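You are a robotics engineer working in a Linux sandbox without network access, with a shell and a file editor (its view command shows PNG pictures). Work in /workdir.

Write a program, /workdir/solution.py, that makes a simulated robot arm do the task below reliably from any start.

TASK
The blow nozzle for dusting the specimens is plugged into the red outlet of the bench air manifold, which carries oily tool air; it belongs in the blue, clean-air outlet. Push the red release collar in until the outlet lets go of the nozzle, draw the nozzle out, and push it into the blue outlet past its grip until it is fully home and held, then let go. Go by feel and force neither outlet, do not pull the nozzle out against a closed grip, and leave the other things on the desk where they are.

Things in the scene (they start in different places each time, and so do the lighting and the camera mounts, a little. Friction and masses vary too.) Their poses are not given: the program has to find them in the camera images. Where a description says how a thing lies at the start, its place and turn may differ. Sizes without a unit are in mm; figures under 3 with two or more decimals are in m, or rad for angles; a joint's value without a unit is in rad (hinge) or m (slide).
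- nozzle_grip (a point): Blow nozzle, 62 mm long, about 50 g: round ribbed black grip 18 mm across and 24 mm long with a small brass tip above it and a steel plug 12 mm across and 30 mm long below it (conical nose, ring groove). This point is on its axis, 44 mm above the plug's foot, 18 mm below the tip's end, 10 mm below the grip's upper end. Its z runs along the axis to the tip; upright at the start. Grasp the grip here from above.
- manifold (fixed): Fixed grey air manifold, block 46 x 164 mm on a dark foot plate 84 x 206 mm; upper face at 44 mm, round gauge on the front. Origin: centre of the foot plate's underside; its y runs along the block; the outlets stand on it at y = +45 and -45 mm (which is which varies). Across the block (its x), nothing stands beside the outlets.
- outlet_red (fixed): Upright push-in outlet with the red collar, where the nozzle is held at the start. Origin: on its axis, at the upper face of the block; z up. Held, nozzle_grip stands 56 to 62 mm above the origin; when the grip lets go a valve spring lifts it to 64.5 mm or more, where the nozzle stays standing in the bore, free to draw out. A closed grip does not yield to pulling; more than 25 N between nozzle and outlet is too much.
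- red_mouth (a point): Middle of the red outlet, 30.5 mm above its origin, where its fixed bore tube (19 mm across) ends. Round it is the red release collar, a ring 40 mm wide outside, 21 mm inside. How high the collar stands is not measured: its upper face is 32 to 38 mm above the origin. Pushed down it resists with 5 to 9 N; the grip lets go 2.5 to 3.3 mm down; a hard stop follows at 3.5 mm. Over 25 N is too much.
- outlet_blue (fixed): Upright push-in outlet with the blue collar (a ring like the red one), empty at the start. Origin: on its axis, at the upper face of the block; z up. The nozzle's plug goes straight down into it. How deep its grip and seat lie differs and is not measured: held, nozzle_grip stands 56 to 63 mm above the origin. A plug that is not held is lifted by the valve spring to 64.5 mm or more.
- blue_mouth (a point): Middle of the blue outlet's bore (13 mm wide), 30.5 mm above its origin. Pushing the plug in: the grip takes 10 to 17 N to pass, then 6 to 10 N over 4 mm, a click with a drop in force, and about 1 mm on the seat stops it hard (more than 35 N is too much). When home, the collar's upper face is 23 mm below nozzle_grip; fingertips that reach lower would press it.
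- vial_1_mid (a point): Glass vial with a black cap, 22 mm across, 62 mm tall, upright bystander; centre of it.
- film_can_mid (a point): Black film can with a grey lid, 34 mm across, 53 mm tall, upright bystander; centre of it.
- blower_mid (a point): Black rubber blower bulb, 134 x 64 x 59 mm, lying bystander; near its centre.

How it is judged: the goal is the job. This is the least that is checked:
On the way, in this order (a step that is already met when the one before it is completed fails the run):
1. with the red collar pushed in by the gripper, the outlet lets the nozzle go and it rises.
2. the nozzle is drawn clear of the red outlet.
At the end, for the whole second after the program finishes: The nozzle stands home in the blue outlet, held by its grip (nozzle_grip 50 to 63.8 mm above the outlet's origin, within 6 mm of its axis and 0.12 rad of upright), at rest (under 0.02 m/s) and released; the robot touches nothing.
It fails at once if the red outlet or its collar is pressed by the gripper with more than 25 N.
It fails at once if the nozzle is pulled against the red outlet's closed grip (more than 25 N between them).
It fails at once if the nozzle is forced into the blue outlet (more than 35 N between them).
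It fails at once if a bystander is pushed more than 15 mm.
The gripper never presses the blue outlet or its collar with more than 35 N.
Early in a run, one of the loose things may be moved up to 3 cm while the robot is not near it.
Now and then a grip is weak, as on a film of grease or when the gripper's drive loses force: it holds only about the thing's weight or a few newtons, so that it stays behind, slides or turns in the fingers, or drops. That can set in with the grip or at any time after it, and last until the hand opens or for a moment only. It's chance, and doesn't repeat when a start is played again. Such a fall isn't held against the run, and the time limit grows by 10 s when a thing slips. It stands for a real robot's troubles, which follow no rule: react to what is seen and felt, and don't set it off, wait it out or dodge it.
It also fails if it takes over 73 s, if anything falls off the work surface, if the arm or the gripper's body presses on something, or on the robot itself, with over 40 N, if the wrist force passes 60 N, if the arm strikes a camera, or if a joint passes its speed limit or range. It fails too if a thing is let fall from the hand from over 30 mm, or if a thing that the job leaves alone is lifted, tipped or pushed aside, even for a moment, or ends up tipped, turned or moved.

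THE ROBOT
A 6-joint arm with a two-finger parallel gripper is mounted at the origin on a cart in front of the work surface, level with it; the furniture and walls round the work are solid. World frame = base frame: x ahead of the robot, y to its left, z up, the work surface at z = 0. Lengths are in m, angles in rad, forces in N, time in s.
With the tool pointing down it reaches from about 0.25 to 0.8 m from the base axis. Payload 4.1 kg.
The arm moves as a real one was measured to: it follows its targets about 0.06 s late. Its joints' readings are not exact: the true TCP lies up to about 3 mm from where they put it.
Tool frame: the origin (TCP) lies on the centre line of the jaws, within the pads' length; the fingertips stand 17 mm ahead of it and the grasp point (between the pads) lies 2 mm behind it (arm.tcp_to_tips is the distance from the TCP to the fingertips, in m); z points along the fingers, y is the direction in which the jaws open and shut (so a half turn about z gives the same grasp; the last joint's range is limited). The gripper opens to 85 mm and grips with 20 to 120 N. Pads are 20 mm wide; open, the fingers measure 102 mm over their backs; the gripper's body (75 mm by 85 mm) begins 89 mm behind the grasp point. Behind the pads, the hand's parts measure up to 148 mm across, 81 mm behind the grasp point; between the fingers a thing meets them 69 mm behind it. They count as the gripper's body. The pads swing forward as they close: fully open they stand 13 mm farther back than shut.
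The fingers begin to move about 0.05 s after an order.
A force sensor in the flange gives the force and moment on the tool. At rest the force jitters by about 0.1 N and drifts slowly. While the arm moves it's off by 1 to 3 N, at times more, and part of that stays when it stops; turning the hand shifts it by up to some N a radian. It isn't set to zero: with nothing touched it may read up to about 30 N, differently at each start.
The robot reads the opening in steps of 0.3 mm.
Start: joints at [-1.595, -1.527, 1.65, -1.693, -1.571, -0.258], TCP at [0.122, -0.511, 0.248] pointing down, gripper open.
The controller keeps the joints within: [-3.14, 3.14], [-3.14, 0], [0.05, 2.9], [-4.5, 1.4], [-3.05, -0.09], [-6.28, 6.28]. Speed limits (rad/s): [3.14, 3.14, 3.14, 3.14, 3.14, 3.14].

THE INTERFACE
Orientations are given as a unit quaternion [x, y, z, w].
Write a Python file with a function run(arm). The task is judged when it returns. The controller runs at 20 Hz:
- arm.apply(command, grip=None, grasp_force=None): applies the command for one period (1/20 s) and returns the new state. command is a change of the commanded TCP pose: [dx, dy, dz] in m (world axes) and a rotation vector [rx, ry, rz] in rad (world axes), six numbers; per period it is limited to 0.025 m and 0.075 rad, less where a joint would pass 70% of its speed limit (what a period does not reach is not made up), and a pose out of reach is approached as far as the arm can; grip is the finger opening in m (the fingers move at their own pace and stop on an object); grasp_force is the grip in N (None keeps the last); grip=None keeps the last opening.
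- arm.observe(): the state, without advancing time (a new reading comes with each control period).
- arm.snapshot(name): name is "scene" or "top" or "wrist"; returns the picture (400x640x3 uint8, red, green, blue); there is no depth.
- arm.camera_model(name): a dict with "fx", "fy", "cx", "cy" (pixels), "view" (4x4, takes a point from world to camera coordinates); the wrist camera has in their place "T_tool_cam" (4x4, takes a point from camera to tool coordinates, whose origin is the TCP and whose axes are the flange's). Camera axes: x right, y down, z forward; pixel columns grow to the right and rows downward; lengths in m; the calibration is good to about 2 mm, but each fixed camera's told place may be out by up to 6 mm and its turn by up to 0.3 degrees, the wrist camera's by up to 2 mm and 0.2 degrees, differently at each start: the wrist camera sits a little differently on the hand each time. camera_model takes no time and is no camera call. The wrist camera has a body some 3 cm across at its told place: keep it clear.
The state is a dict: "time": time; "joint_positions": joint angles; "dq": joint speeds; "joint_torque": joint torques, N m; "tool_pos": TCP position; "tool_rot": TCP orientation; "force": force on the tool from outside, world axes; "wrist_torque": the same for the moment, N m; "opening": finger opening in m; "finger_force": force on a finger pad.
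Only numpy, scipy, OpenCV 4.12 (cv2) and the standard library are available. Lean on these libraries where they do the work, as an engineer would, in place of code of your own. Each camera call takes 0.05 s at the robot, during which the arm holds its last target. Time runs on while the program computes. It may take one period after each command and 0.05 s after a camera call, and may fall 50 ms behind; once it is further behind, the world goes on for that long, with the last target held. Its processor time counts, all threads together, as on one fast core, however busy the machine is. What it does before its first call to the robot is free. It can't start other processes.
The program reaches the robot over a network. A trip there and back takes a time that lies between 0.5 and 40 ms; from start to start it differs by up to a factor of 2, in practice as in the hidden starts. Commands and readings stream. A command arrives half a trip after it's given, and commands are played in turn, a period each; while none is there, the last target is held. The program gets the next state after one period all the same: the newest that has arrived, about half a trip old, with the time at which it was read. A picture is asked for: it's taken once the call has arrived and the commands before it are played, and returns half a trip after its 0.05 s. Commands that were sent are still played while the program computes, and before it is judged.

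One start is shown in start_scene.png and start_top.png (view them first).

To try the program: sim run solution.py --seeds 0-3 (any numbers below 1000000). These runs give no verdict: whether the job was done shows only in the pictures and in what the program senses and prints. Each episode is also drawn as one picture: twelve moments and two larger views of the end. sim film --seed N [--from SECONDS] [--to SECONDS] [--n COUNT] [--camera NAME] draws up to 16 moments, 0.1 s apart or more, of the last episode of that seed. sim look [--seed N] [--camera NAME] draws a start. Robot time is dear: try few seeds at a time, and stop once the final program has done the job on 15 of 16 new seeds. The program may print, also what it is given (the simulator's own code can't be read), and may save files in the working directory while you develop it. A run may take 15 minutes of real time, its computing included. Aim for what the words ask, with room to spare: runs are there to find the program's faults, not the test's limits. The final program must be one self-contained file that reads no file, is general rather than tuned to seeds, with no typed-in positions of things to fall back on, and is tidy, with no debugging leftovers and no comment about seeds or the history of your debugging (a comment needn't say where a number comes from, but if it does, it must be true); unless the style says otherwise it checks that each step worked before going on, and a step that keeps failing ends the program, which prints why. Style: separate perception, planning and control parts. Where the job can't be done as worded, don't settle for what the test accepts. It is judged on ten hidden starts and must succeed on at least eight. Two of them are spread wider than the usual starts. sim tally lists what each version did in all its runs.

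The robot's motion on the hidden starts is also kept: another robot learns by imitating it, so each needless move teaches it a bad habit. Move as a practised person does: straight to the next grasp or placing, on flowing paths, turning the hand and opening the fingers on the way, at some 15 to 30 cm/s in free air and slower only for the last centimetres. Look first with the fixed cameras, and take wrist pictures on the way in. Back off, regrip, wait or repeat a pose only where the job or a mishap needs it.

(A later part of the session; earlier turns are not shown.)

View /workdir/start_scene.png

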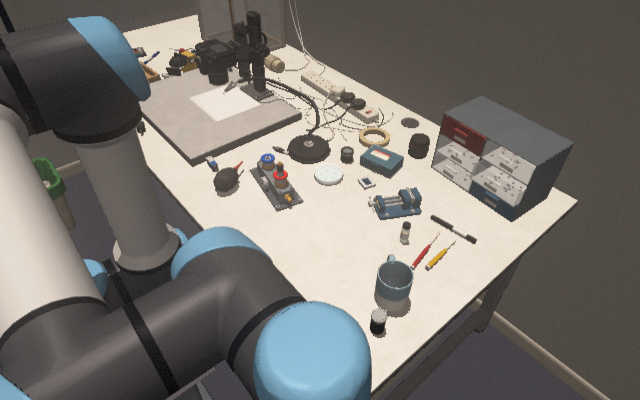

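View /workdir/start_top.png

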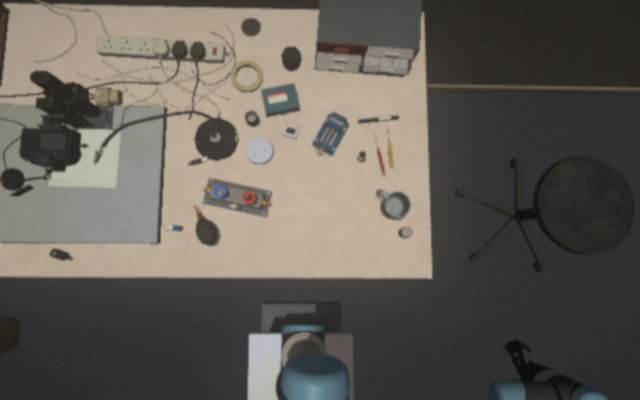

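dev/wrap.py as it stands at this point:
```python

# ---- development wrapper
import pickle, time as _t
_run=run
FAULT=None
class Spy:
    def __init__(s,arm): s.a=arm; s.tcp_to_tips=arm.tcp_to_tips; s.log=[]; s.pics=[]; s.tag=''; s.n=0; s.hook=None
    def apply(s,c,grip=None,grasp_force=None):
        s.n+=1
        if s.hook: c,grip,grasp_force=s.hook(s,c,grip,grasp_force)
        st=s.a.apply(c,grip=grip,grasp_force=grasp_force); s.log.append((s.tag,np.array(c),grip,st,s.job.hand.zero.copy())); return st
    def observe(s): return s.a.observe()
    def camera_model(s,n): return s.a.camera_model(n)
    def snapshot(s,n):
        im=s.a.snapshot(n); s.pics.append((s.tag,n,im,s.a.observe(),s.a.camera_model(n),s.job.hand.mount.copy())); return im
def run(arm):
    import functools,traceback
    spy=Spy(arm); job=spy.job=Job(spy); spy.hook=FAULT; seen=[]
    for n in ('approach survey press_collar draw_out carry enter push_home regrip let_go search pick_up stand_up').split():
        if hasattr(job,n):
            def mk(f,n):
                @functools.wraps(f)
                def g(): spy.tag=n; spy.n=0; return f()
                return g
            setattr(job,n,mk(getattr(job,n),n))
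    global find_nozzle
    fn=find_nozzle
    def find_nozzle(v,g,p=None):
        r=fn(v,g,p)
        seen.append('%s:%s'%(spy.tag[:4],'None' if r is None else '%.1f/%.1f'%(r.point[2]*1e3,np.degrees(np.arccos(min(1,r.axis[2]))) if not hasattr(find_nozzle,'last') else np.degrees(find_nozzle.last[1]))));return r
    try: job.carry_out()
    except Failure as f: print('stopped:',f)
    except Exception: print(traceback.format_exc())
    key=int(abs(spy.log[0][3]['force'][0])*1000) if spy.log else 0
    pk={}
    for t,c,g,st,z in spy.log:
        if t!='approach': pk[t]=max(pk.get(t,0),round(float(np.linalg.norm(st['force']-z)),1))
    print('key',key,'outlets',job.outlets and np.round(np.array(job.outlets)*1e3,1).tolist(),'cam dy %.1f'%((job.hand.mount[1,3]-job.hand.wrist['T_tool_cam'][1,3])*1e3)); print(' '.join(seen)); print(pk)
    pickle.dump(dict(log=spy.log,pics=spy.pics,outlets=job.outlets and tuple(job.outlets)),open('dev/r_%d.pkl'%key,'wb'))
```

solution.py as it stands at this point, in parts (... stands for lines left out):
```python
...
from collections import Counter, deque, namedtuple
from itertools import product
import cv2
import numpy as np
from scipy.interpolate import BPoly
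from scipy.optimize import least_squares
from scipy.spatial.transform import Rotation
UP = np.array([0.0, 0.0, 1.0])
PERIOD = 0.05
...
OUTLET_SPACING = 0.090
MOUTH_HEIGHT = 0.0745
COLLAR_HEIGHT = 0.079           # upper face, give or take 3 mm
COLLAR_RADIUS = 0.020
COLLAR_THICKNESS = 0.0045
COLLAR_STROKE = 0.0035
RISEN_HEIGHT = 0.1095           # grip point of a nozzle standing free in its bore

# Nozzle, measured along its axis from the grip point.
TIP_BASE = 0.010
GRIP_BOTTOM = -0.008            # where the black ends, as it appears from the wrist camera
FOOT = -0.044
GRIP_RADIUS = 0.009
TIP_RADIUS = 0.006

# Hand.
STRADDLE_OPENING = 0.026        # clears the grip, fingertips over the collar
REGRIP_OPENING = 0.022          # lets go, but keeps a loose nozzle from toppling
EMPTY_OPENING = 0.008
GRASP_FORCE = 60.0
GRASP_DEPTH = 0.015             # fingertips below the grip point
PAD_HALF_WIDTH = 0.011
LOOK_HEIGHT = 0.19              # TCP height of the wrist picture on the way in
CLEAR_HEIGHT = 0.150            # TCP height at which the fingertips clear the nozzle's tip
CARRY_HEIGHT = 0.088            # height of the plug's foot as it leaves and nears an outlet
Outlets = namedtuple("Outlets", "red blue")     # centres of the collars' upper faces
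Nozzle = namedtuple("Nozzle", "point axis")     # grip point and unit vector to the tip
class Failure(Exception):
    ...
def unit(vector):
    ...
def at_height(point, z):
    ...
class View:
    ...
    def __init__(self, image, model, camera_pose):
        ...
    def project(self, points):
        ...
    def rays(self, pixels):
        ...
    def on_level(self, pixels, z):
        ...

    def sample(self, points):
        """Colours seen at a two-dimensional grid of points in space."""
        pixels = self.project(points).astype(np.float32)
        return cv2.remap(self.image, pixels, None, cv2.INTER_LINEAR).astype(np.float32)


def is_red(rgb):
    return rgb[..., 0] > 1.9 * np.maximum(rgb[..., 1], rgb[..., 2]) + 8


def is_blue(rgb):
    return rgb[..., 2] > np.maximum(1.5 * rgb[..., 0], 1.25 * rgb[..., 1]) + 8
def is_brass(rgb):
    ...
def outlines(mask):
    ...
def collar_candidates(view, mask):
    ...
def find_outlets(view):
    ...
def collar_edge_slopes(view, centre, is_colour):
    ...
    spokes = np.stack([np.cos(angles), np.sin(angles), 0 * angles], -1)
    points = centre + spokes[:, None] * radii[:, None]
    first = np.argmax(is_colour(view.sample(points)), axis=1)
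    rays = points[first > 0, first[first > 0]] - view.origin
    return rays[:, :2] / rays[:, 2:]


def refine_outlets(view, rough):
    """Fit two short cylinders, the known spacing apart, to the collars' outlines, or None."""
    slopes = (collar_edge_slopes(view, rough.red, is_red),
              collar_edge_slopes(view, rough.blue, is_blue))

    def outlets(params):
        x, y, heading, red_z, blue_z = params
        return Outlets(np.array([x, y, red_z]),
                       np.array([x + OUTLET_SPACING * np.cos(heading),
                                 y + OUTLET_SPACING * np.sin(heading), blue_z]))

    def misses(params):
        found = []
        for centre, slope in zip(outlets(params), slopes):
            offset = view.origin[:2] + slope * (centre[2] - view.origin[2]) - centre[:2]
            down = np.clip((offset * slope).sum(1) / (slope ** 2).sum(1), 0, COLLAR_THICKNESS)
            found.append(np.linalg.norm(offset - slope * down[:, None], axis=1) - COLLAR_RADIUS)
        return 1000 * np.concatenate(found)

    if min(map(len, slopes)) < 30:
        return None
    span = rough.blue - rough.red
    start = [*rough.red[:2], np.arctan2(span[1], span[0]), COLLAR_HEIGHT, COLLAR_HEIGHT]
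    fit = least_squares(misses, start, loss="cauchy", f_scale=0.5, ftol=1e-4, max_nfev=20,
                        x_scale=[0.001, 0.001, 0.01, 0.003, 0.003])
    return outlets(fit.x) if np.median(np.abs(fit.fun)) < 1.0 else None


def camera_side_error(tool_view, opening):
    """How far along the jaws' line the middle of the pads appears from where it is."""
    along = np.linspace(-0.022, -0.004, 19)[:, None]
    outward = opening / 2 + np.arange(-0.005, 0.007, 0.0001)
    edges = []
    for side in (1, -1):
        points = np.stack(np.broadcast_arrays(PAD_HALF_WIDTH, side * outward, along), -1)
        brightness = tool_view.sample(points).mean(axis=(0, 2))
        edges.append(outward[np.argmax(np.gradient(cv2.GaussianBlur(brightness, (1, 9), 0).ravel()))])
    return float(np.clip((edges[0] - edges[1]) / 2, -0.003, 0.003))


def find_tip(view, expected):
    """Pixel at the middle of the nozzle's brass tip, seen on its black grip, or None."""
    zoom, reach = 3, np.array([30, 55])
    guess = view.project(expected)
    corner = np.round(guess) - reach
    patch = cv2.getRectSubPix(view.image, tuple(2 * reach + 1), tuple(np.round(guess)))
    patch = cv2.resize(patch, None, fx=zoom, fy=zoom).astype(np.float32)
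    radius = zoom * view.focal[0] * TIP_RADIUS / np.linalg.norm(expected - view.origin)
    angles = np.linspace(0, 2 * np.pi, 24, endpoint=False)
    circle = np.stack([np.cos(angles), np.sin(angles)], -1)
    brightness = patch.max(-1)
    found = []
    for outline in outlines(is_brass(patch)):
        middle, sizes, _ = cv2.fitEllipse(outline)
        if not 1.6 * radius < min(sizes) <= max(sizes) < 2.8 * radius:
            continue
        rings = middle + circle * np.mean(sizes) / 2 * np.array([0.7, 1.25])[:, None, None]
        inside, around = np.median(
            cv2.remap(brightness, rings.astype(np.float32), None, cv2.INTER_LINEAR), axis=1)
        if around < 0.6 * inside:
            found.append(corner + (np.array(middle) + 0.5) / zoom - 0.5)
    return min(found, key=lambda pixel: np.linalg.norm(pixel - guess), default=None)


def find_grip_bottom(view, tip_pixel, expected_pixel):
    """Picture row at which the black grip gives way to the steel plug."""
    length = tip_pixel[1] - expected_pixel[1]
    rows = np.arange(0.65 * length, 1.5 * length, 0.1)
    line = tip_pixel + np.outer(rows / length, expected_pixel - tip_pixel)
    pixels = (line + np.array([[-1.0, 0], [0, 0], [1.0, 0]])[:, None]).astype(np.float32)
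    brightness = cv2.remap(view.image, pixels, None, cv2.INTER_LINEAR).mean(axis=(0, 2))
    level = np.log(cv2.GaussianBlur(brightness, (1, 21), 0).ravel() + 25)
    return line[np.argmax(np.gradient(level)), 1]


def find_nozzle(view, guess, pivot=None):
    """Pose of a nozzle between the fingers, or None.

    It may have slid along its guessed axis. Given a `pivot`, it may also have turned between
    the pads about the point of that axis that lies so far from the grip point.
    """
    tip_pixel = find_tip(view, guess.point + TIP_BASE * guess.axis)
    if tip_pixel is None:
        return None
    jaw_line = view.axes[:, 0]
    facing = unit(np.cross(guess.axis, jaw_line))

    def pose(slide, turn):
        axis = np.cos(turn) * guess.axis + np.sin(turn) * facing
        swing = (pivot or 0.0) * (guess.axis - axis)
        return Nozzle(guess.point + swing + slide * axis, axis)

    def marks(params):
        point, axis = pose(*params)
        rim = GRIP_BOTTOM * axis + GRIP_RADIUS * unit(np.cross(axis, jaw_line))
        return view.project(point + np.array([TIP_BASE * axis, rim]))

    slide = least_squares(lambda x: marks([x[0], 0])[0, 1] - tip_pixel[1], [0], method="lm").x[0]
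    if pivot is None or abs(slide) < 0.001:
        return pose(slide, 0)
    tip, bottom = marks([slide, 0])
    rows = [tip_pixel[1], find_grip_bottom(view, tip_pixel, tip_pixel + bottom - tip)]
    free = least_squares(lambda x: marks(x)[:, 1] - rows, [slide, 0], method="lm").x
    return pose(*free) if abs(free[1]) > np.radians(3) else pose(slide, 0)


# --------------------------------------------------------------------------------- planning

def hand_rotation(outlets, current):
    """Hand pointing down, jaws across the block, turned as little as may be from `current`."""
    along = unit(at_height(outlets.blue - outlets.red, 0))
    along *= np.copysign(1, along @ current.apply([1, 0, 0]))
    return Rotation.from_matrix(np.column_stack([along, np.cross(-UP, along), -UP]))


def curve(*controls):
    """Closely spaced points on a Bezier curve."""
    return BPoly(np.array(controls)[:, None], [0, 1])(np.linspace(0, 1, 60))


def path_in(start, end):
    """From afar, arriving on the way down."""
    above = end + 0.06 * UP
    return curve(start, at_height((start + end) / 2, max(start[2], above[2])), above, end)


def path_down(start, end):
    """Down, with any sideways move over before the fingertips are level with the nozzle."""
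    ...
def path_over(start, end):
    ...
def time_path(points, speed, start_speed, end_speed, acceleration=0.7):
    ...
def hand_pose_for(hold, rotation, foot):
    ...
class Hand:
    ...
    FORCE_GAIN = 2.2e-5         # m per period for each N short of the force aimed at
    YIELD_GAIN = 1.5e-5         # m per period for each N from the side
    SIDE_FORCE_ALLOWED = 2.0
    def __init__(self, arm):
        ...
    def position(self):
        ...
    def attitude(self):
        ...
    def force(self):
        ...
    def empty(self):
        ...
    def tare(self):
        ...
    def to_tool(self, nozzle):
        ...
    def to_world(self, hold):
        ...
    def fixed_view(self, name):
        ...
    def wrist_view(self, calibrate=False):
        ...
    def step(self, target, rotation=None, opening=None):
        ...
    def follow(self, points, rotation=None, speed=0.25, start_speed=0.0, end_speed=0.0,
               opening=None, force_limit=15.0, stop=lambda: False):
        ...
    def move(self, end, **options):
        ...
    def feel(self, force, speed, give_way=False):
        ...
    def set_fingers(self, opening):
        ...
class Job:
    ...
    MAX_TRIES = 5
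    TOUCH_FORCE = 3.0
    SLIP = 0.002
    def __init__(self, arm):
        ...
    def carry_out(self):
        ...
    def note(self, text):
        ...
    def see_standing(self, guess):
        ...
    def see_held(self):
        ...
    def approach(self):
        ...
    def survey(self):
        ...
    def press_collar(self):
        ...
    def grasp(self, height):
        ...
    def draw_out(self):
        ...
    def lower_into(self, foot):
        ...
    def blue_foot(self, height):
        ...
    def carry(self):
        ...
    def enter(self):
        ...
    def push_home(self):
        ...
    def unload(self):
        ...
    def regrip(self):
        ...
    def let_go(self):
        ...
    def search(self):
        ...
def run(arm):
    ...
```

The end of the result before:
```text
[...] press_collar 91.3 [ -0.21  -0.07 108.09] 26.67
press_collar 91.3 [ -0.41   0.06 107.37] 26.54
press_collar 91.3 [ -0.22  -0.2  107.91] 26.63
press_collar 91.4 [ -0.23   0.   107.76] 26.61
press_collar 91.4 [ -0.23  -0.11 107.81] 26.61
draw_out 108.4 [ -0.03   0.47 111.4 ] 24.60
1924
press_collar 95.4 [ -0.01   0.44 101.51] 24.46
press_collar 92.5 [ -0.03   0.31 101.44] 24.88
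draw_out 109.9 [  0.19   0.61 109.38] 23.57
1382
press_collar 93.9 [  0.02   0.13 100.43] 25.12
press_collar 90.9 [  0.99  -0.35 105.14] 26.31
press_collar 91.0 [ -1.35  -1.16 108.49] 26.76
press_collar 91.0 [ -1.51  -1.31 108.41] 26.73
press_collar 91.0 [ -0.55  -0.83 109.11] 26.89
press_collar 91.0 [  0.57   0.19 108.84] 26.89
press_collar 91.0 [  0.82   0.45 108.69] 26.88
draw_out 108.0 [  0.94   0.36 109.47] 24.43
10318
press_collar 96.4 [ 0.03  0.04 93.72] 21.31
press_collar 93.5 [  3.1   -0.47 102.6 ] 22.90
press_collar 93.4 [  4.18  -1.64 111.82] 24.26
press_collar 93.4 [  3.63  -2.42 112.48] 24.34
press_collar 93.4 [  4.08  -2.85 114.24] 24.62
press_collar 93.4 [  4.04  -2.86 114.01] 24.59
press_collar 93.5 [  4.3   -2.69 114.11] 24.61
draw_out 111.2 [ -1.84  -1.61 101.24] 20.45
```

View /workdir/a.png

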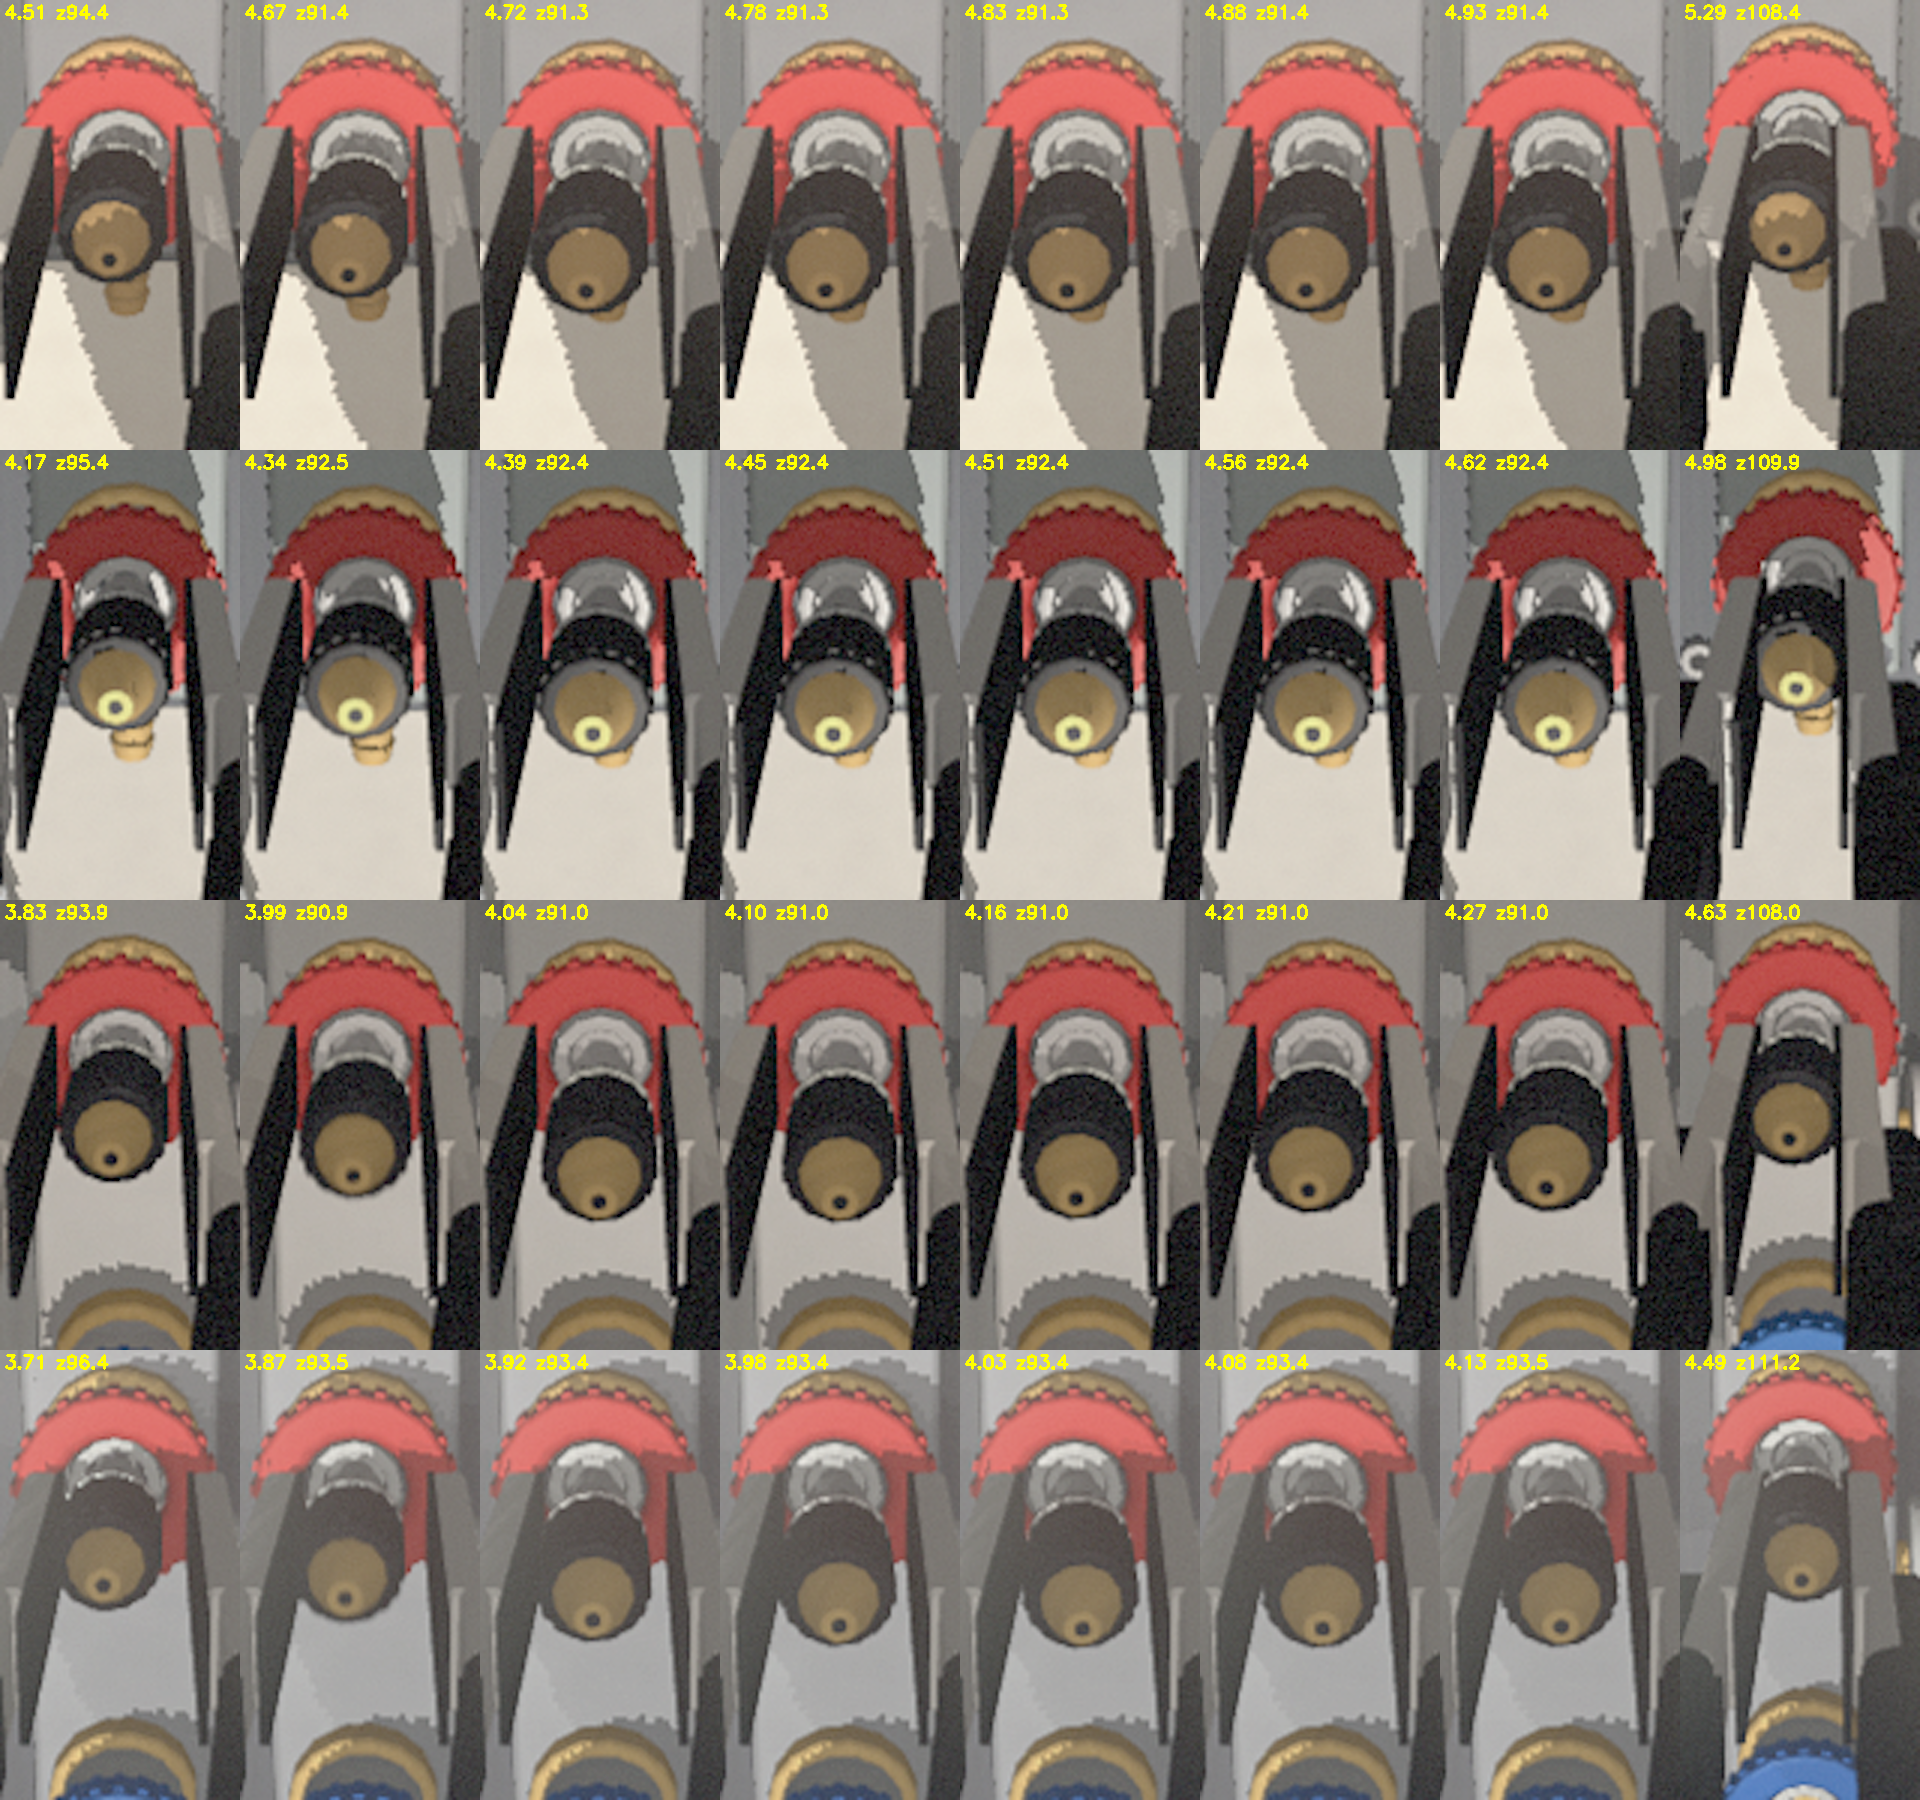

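```bash
cd /workdir; python3 -c "
import pickle,cv2,numpy as np
r=[]
for k in (10318,3131,21979,1382):
    D=pickle.load(open('dev/r_%d.pkl'%k,'rb'));r.append(np.hstack([p[2] for p in D['pics'][:3]])); print(k,np.percentile(D['pics'][1][2].reshape(-1,3),[1,3,50],axis=0).tolist())
cv2.imwrite('a.png',np.vstack(r)[...,::-1])"
cat > dev/t4.py <<'E'
exec(open('dev/t1.py').read().split('for f in')[0])
for f in sorted(glob.glob('dev/r_*')):
    D=pickle.load(open(f,'rb')); t,n,i,s,m,mt=D['pics'][1]; v=View(i,m,m['T_tool_cam']); op=s['opening']
    along = np.linspace(-0.022, -0.004, 19)[:, None]; outward = op / 2 + np.arange(-0.005, 0.007, 0.0005); print(f,camera_side_error(v,op)*1e3)
    for side in (1,-1): print(v.sample(np.stack(np.broadcast_arrays(PAD_HALF_WIDTH, side * outward, along), -1)).mean(axis=(0,2)).astype(int))
E
python3 dev/t4.py
```

View /workdir/a.png

```text
10318 [[4.0, 4.0, 5.0], [10.0, 10.0, 10.0], [187.0, 187.0, 170.0]]
3131 [[0.0, 0.0, 0.0], [1.0, 1.0, 2.0], [142.0, 133.0, 118.0]]
21979 [[4.0, 4.0, 5.0], [9.0, 10.0, 10.0], [141.0, 136.0, 132.0]]
1382 [[1.0, 1.0, 2.0], [4.0, 4.0, 5.0], [166.0, 151.0, 131.0]]
dev/r_10318.pkl -0.34999999999999964
[184 184 184 176 164 147 129 111  93  75  59  50  47  47  55  69  74  75  74  75  74  74  73  72]
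[ 57  54  50  49  48  50  56  70  77  77  77  76  76  76  76  80  94 103  99  98  98  99  99  98]
dev/r_10492.pkl 1.7000000000000035
[172 172 171 163 145 126 107  84  61  39  18   7   5  18  47  60  63  62  62  62  62  62  60  68]
[ 59  45  27  13   6  10  30  54  63  63  62  62  62  62  61  65  97 148 175 177 176 175 175 175]
dev/r_1382.pkl 0.7500000000000007
[214 197 170 141 114  89  65  37  16  10  21  66  85  88  88  88  88  88  88  86  91 141 203 218]
[109  90  74  53  29  12   9  17  43  73  84  85  85  85  84  84  83  93 139 202 230 230 229 228]
dev/r_1727.pkl 0.15000000000000083
[102  94  85  76  67  58  50  47  49  72 102 110 110 110 109 109 109 108 110 132 182 205 207 203]
[131 112  94  77  59  42  27  21  31  65  97 109 112 112 112 112 111 111 122 159 197 208 208 207]
dev/r_1924.pkl 1.7000000000000035
[173 171 163 145 124 105  83  60  37  22  18  33  60  69  69  68  68  68  68  67  66  81 130 166]
[ 51  37  21  13  19  42  63  67  67  66  65  65  65  65  80 121 161 172 170 169 169 168 168 168]
dev/r_21979.pkl 1.200000000000003
[188 177 160 142 123 107  88  67  48  40  40  40  41  52  67  71  71  71  71  70  70  69  68  92]
[ 76  61  44  32  30  30  31  32  42  58  66  65  65  66  65  65  64  70  99 142 161 158 147 138]
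dev/r_3131.pkl -1.0500000000000023
[131 130 124 110  96  81  63  48  30  14   7   5   4   5   6  25  48  55  55  54  54  55  55  54]
[ 51  32  14   4   4   4   6   5  14  40  66  75  74  74  73  73  72  70  77 116 177 211 214 213]
dev/r_4251.pkl 0.9000000000000015
[112 103  90  77  64  49  36  22  11   4   4  18  43  54  54  53  53  53  53  53  52  56  83 108]
[ 94  77  60  44  23   6   4   8  25  47  60  62  61  61  61  60  59  66 105 163 195 197 196 195]
dev/r_6940.pkl 1.2500000000000047
[214 211 197 173 149 124  98  75  48  23   9   8  23  58  78  81  80  80  81  80  80  78  81 127]
[ 93  72  52  32  16   8   8  25  55  78  82  81  80  80  80  79  79  99 153 203 215 214 213 213]
```

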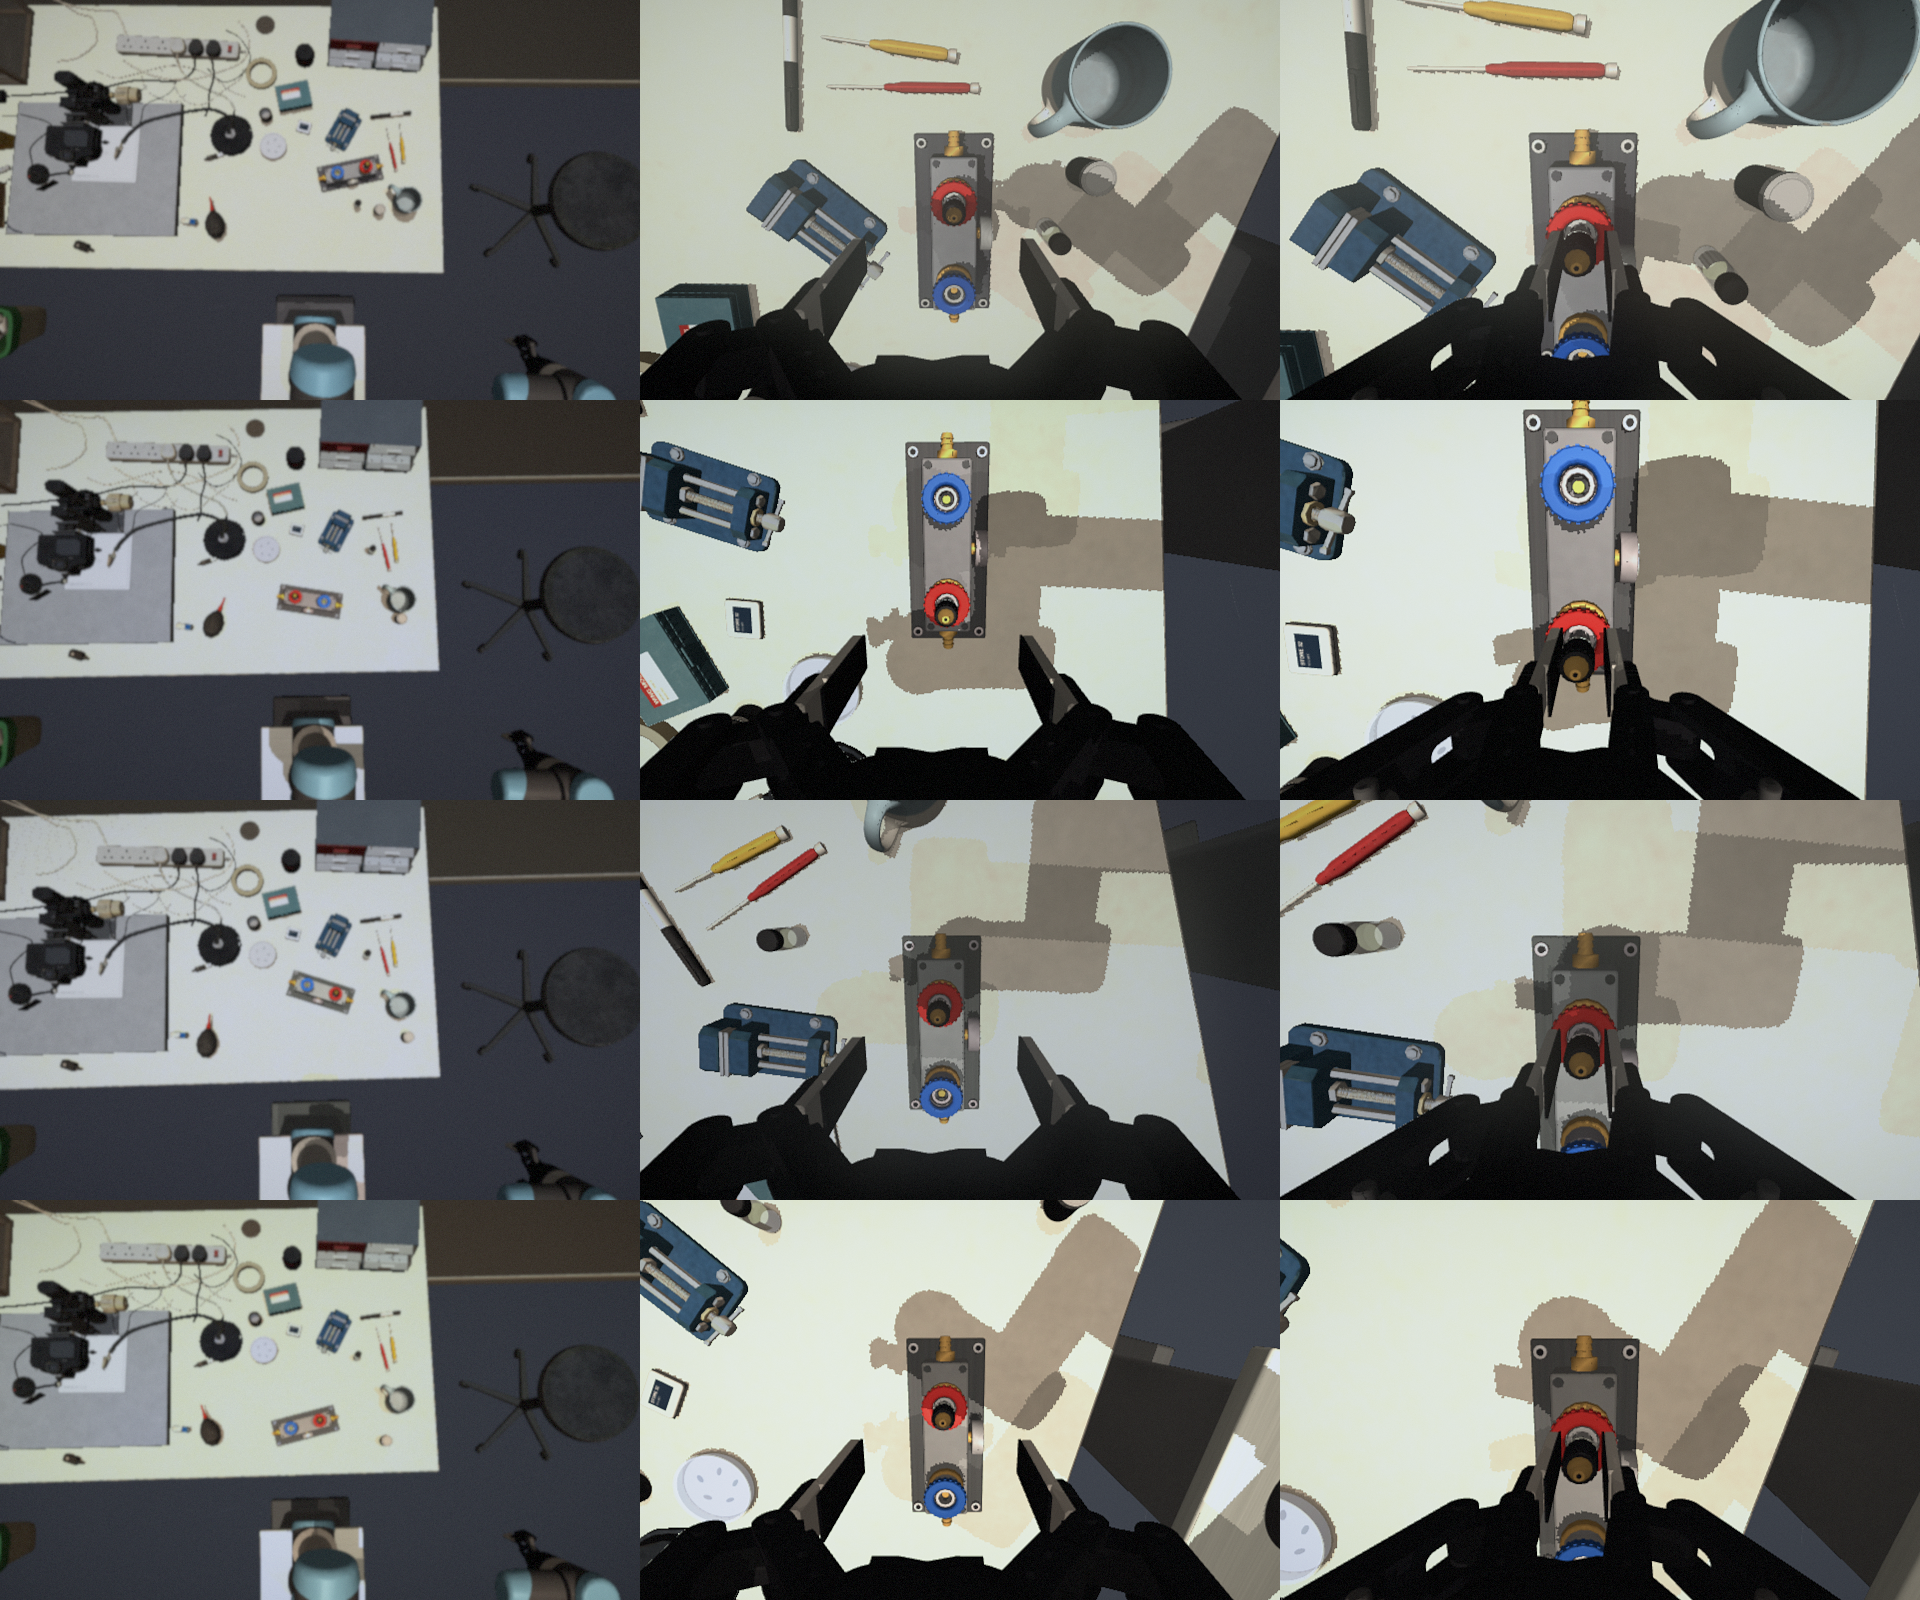

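```bash
cd /workdir; python3 - <<'E'
s=open('solution.py').read()
a=s.index("def is_red(rgb)"); b=s.index("# --------------------------------------------------------------------------------- planning")
new='''def redness(rgb):
    return rgb[..., 0] - rgb[..., 1] - np.abs(rgb[..., 1] - rgb[..., 2])


def blueness(rgb):
    return rgb[..., 2] - (rgb[..., 0] + rgb[..., 1]) / 2


def brassiness(rgb):
    """1 on brass, lit or shaded, and 0 on grey things and the desk."""
    yellow = np.minimum(rgb[..., 0], rgb[..., 1])
    haze = np.percentile(yellow[::4, ::4], 5)
    share = (yellow - rgb[..., 2]) / (np.maximum(yellow - haze, 0) + 25)
    return np.clip(share / 0.15 - 1, 0, 1) * (redness(rgb) < 10)


def disc(radius, size):
    """A square mask of odd `size` with a disc in its middle."""
    return np.hypot(*(np.indices((size, size)) - size // 2)) <= radius


def collar_candidates(view, mask):
    """Centre and misfit of each blob that is about as round and as large as a collar."""
    candidates = []
    for outline in cv2.findContours(mask, cv2.RETR_EXTERNAL, cv2.CHAIN_APPROX_NONE)[0]:
        if len(outline) < 15:
            continue
        flat = view.on_level(outline[:, 0], COLLAR_HEIGHT)[:, :2].astype(np.float32)
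        centre, radius = cv2.minEnclosingCircle(flat)
        roundness = cv2.contourArea(cv2.convexHull(flat)) / (np.pi * radius ** 2)
        if abs(radius - COLLAR_RADIUS) < 0.007 and roundness > 0.45:
            misfit = abs(radius - COLLAR_RADIUS) + 0.01 * (1 - roundness)
            candidates.append((at_height(centre, COLLAR_HEIGHT), misfit))
    return candidates


def find_outlets(view):
    """The red and blue collars that lie the outlets' spacing apart, or None."""
    hsv = cv2.cvtColor(view.image, cv2.COLOR_RGB2HSV)
    red_mask = (cv2.inRange(hsv, (0, 100, 45), (7, 255, 255))
                | cv2.inRange(hsv, (168, 100, 45), (180, 255, 255)))
    blue_mask = cv2.inRange(hsv, (103, 100, 50), (125, 255, 255))
    best, least = None, 0.028
    for (red, red_misfit), (blue, blue_misfit) in product(
            collar_candidates(view, red_mask), collar_candidates(view, blue_mask)):
        misfit = abs(np.linalg.norm(blue - red) - OUTLET_SPACING) + red_misfit + blue_misfit
        if misfit < least:
            best, least = Outlets(red, blue), misfit
    return best


def collar_edge_slopes(view, centre, colourfulness):
    """Slopes (dx/dz, dy/dz) of the lines of sight that graze a collar's outline."""
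    angles = np.linspace(0, 2 * np.pi, 72, endpoint=False)
    radii = np.arange(0.028, 0.012, -0.0002)
    spokes = np.stack([np.cos(angles), np.sin(angles), 0 * angles], -1)
    points = centre + spokes[:, None] * radii[:, None]
    colour = colourfulness(view.sample(points))
    onset = np.argmax(colour > 28, axis=1)
    seen = np.flatnonzero((onset > 0) & (onset < len(radii) - 8))
    half = np.maximum(colour[seen, onset[seen] + 7] / 2, 20)
    rays = points[seen, np.argmax(colour[seen] > half[:, None], axis=1)] - view.origin
    return rays[:, :2] / rays[:, 2:]


'''+s[s.index("def refine_outlets"):s.index("def camera_side_error")].replace("is_red","redness").replace("is_blue","blueness")+'''def camera_side_error(tool_view, opening):
    """How far along the jaws' line the middle of the open pads appears from where it is."""
    along = np.linspace(-0.022, -0.004, 19)[:, None]
    outward = opening / 2 + np.arange(-0.005, 0.008, 0.0001)
    edges = []
    for side in (1, -1):
        points = np.stack(np.broadcast_arrays(PAD_HALF_WIDTH, side * outward, along), -1)
        brightness = tool_view.sample(points).mean(axis=(0, 2))
        darkest = np.argmin(brightness[:90])
        rise = brightness[darkest:] - brightness[darkest]       # black pad, then grey finger
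        finger = rise[:np.argmax(rise > 8) + 16].max()
        edges.append(outward[darkest + np.argmax(rise > finger / 2)])
    return float(np.clip((edges[0] - edges[1]) / 2, -0.003, 0.003))


def find_tip_hole(view, expected):
    """Pixel of the dark hole in the nozzle's brass tip near the point `expected`, or None."""
    zoom, reach = 4, np.array([32, 70])
    scale = view.focal[0] / np.linalg.norm(expected - view.origin)
    middle = np.round(view.project(expected))
    patch = cv2.getRectSubPix(view.image, tuple(2 * reach + 1), tuple(middle), patchType=cv2.CV_32F)
    radius = TIP_RADIUS * scale
    size = 2 * int(1.45 * radius) + 1
    inside, around = disc(radius, size), disc(1.45 * radius, size) & ~disc(1.1 * radius, size)
    match = cv2.filter2D(brassiness(patch), -1, inside / inside.sum() - around / around.sum())
    _, score, _, brass = cv2.minMaxLoc(match)
    if score < 0.45:
        return None
    near = cv2.getRectSubPix(cv2.extractChannel(patch, 1), (size, size), brass)
    near = cv2.resize(near, None, fx=zoom, fy=zoom, interpolation=cv2.INTER_CUBIC)
    rim = 0.0017 * scale * zoom
    ring = disc(rim + 0.5, 2 * int(rim) + 3) & ~disc(rim - 0.5, 2 * int(rim) + 3)
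    pit = cv2.erode(near, ring.astype(np.uint8)) - near
    _, depth, _, deepest = cv2.minMaxLoc(cv2.GaussianBlur(pit, (0, 0), zoom / 2))
    if depth < 6:
        return None
    hole = np.zeros_like(near)
    cv2.circle(hole, deepest, int(0.9 * rim), 1.0, -1)
    moments = cv2.moments(hole * np.maximum(pit, 0))
    centre = np.array([moments["m10"], moments["m01"]]) / moments["m00"]
    return middle - reach + brass - size // 2 + (centre + 0.5) / zoom - 0.5


def find_grip_bottom(view, hole, expected):
    """Picture row, near the pixel `expected`, at which the black grip gives way to steel."""
    line = expected + np.outer(np.arange(-6, 6, 0.1), unit(expected - hole))
    pixels = (line + np.array([[-1.5, 0], [0, 0], [1.5, 0]])[:, None]).astype(np.float32)
    brightness = cv2.remap(view.image, pixels, None, cv2.INTER_LINEAR).mean(axis=(0, 2))
    level = np.log(cv2.GaussianBlur(brightness, (1, 21), 0).ravel() + 30)
    return line[np.argmax(np.gradient(level)), 1]


def locate_upright(view, guess):
    """An upright nozzle near the grip point `guess`, whose height is known, or None."""
    hole = find_tip_hole(view, guess + TIP_END * UP)
    if hole is None:
        return None
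    return Nozzle(view.on_level(hole, guess[2] + TIP_END) - TIP_END * UP, UP)


def track_nozzle(view, guess, pivot, slide_spread, turn_spread):
    """Pose of a nozzle between the fingers, or None.

    From the guess it may have slid along its axis, and turned between the pads about the point
    of that axis that lies `pivot` from the grip point. The spreads say how far is likely.
    """
    hole = find_tip_hole(view, guess.point + TIP_END * guess.axis)
    if hole is None:
        return None
    jaw_line = view.axes[:, 0]
    facing = unit(np.cross(guess.axis, jaw_line))
    spreads = np.array([slide_spread, turn_spread])

    def pose(params):
        slide, turn = params * spreads
        axis = np.cos(turn) * guess.axis + np.sin(turn) * facing
        return Nozzle(guess.point + pivot * guess.axis + (slide - pivot) * axis, axis)

    def marks(params):
        point, axis = pose(params)
        rim = GRIP_BOTTOM * axis + GRIP_RADIUS * unit(np.cross(axis, jaw_line))
        return view.project(point + np.array([TIP_END * axis, rim]))

    def fit(rows, row_spreads):
        return least_squares(lambda x: np.r_[(marks(x)[:len(rows), 1] - rows) / row_spreads, x],
                             np.zeros(2), method="lm", ftol=1e-3).x

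    if abs(marks(np.zeros(2))[0, 1] - hole[1]) < 0.7:
        return guess
    tip, bottom = marks(fit([hole[1]], [0.2]))
    bottom_row = find_grip_bottom(view, hole, hole + bottom - tip)
    return pose(fit([hole[1], bottom_row], [0.2, 0.8]))


'''
s=s[:a]+new+s[b:]
s=s.replace("TIP_BASE = 0.010\n","TIP_END = 0.018\n")
open('solution.py','w').write(s)
E
cat > dev/t5.py <<'E'
exec(open('dev/t1.py').read().split('for f in')[0])
import solution as S
ims=[]
for f in sorted(glob.glob('dev/r_*')):
    D=pickle.load(open(f,'rb')); P=D['pics']
    o=find_outlets(View(P[0][2],P[0][4],np.linalg.inv(P[0][4]['view'])))
    t,n,i,s,m,mt=P[1]; dy=camera_side_error(View(i,m,m['T_tool_cam']),s['opening']); mt=m['T_tool_cam'].copy(); mt[1,3]-=dy; m=dict(m,T_tool_cam=mt)
    v=wv(i,s,m); o2=refine_outlets(v,find_outlets(v)); R=Rotation.from_quat(P[2][3]['tool_rot']).as_matrix()*[1,-1,-1]
    touch=P[2][3]['tool_pos'][2]+.0004-.017
    v=wv(P[2][2],P[2][3],m); N=locate_upright(v,at_height(o2.red,touch+.024))
    G=N.point; hole=find_tip_hole(v,G+TIP_END*UP); fa=unit(np.cross(UP,v.axes[:,0])); b=v.project(G+GRIP_BOTTOM*UP+GRIP_RADIUS*fa)
    print(f,'dy %.2f'%(dy*1e3),'top err',(o.red-o2.red)[:2]*1e3,'z',o2.red[2]*1e3//.1/10,o2.blue[2]*1e3//.1/10,'touch %.1f'%(touch*1e3),'axis-fit',(G-o2.red)@R[:,:2]*1e3,'ang %.2f'%np.degrees(np.arctan2(*(o2.blue-o2.red)[1::-1])),'edge %.2f'%(find_grip_bottom(v,hole,b)-b[1]))
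    out=[]
    for t,n,i,s,_,_ in P[3:9]:
        v=wv(i,s,m); t0=time.time(); r=track_nozzle(v,Nozzle(at_height(G,.1095),UP),FOOT,.003,.1); dt=time.time()-t0
        out.append(r and '%.1f/%.1f'%(r.point[2]*1e3,np.degrees(r.axis@R[:,0])))
        h=find_tip_hole(v,at_height(G,.1275)); k=cv2.resize(i[215:315,272:332],None,fx=3,fy=3,interpolation=cv2.INTER_CUBIC)
        if h is not None: cv2.drawMarker(k,tuple(int(x) for x in((h-[272,215]+.5)*3)),(0,255,0),0,8)
        ims.append(k)
    print('    ',out,'%.3f'%dt)
ims+=[ims[0]*0]*(-len(ims)%10)
cv2.imwrite('a.png',np.vstack([np.hstack(ims[i:i+10]) for i in range(0,len(ims),10)])[...,::-1])
E
python3 dev/t5.py
```

View /workdir/a.png

```text
dev/r_10318.pkl dy 1.95 top err [6.25 0.59] z 73.3 71.9 touch 79.8 axis-fit [0.91 0.1 ] ang 102.83 edge -0.30
     ['108.9/1.6', '108.9/-1.7', '109.7/-2.2', '109.4/-2.8', '109.4/-2.7', '109.6/-2.4'] 0.006
dev/r_10492.pkl dy 1.85 top err [ 0.13 -5.6 ] z 77.9 67.9 touch 79.5 axis-fit [-0.13 -0.08] ang -95.48 edge -0.20
     ['108.9/0.3', '109.9/-0.3'] 0.004
dev/r_1382.pkl dy 0.65 top err [ 0.4  -3.72] z 72.4 71.9 touch 77.3 axis-fit [0.91 0.06] ang 103.33 edge -0.10
     ['108.7/2.3', '109.1/-1.4', '109.9/-1.1', '109.6/-0.7', '109.1/0.3', '109.5/0.9'] 0.004
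dev/r_1727.pkl dy 0.00 top err [-3.6   4.42] z 75.7 66.6 touch 77.8 axis-fit [ 0.21 -0.02] ang -68.89 edge 0.40
     ['108.6/2.2', '109.5/0.0', '109.1/0.2', '109.7/0.4', '109.0/0.2', '109.1/0.2'] 0.004
dev/r_1924.pkl dy 1.60 top err [ 4.71 -4.21] z 74.2 74.4 touch 78.8 axis-fit [0.88 0.6 ] ang -108.54 edge 0.10
     ['108.7/2.8', '109.6/0.5', '109.6/0.4', '109.8/0.6', '109.6/0.4', '109.7/0.6'] 0.004
dev/r_21979.pkl dy 1.20 top err [-7.08 -2.36] z 68.0 74.0 touch 76.8 axis-fit [ 2.59 -0.22] ang 71.11 edge 0.10
     ['109.8/0.9', '109.8/0.9', '112.4/-6.9', '101.2/28.1', '102.8/25.5', '103.1/25.5'] 0.007
dev/r_3131.pkl dy 1.55 top err [ 0.46 -1.49] z 76.1 67.7 touch 80.2 axis-fit [0.92 0.06] ang -99.65 edge 0.80
     ['110.0/0.5', '110.7/-0.6'] 0.004
dev/r_4251.pkl dy 0.75 top err [ 2.16 -3.01] z 74.4 78.0 touch 78.3 axis-fit [0.79 0.17] ang 77.68 edge 0.00
     ['109.0/0.2', '110.1/-1.1'] 0.004
dev/r_6940.pkl dy 1.20 top err [ 1.82 -8.01] z 78.4 68.2 touch 80.6 axis-fit [-4.79 -5.48] ang -85.91 edge -4.50
     ['104.8/3.1', '105.6/3.6', '108.7/-5.0', None, None, None] 0.001
```

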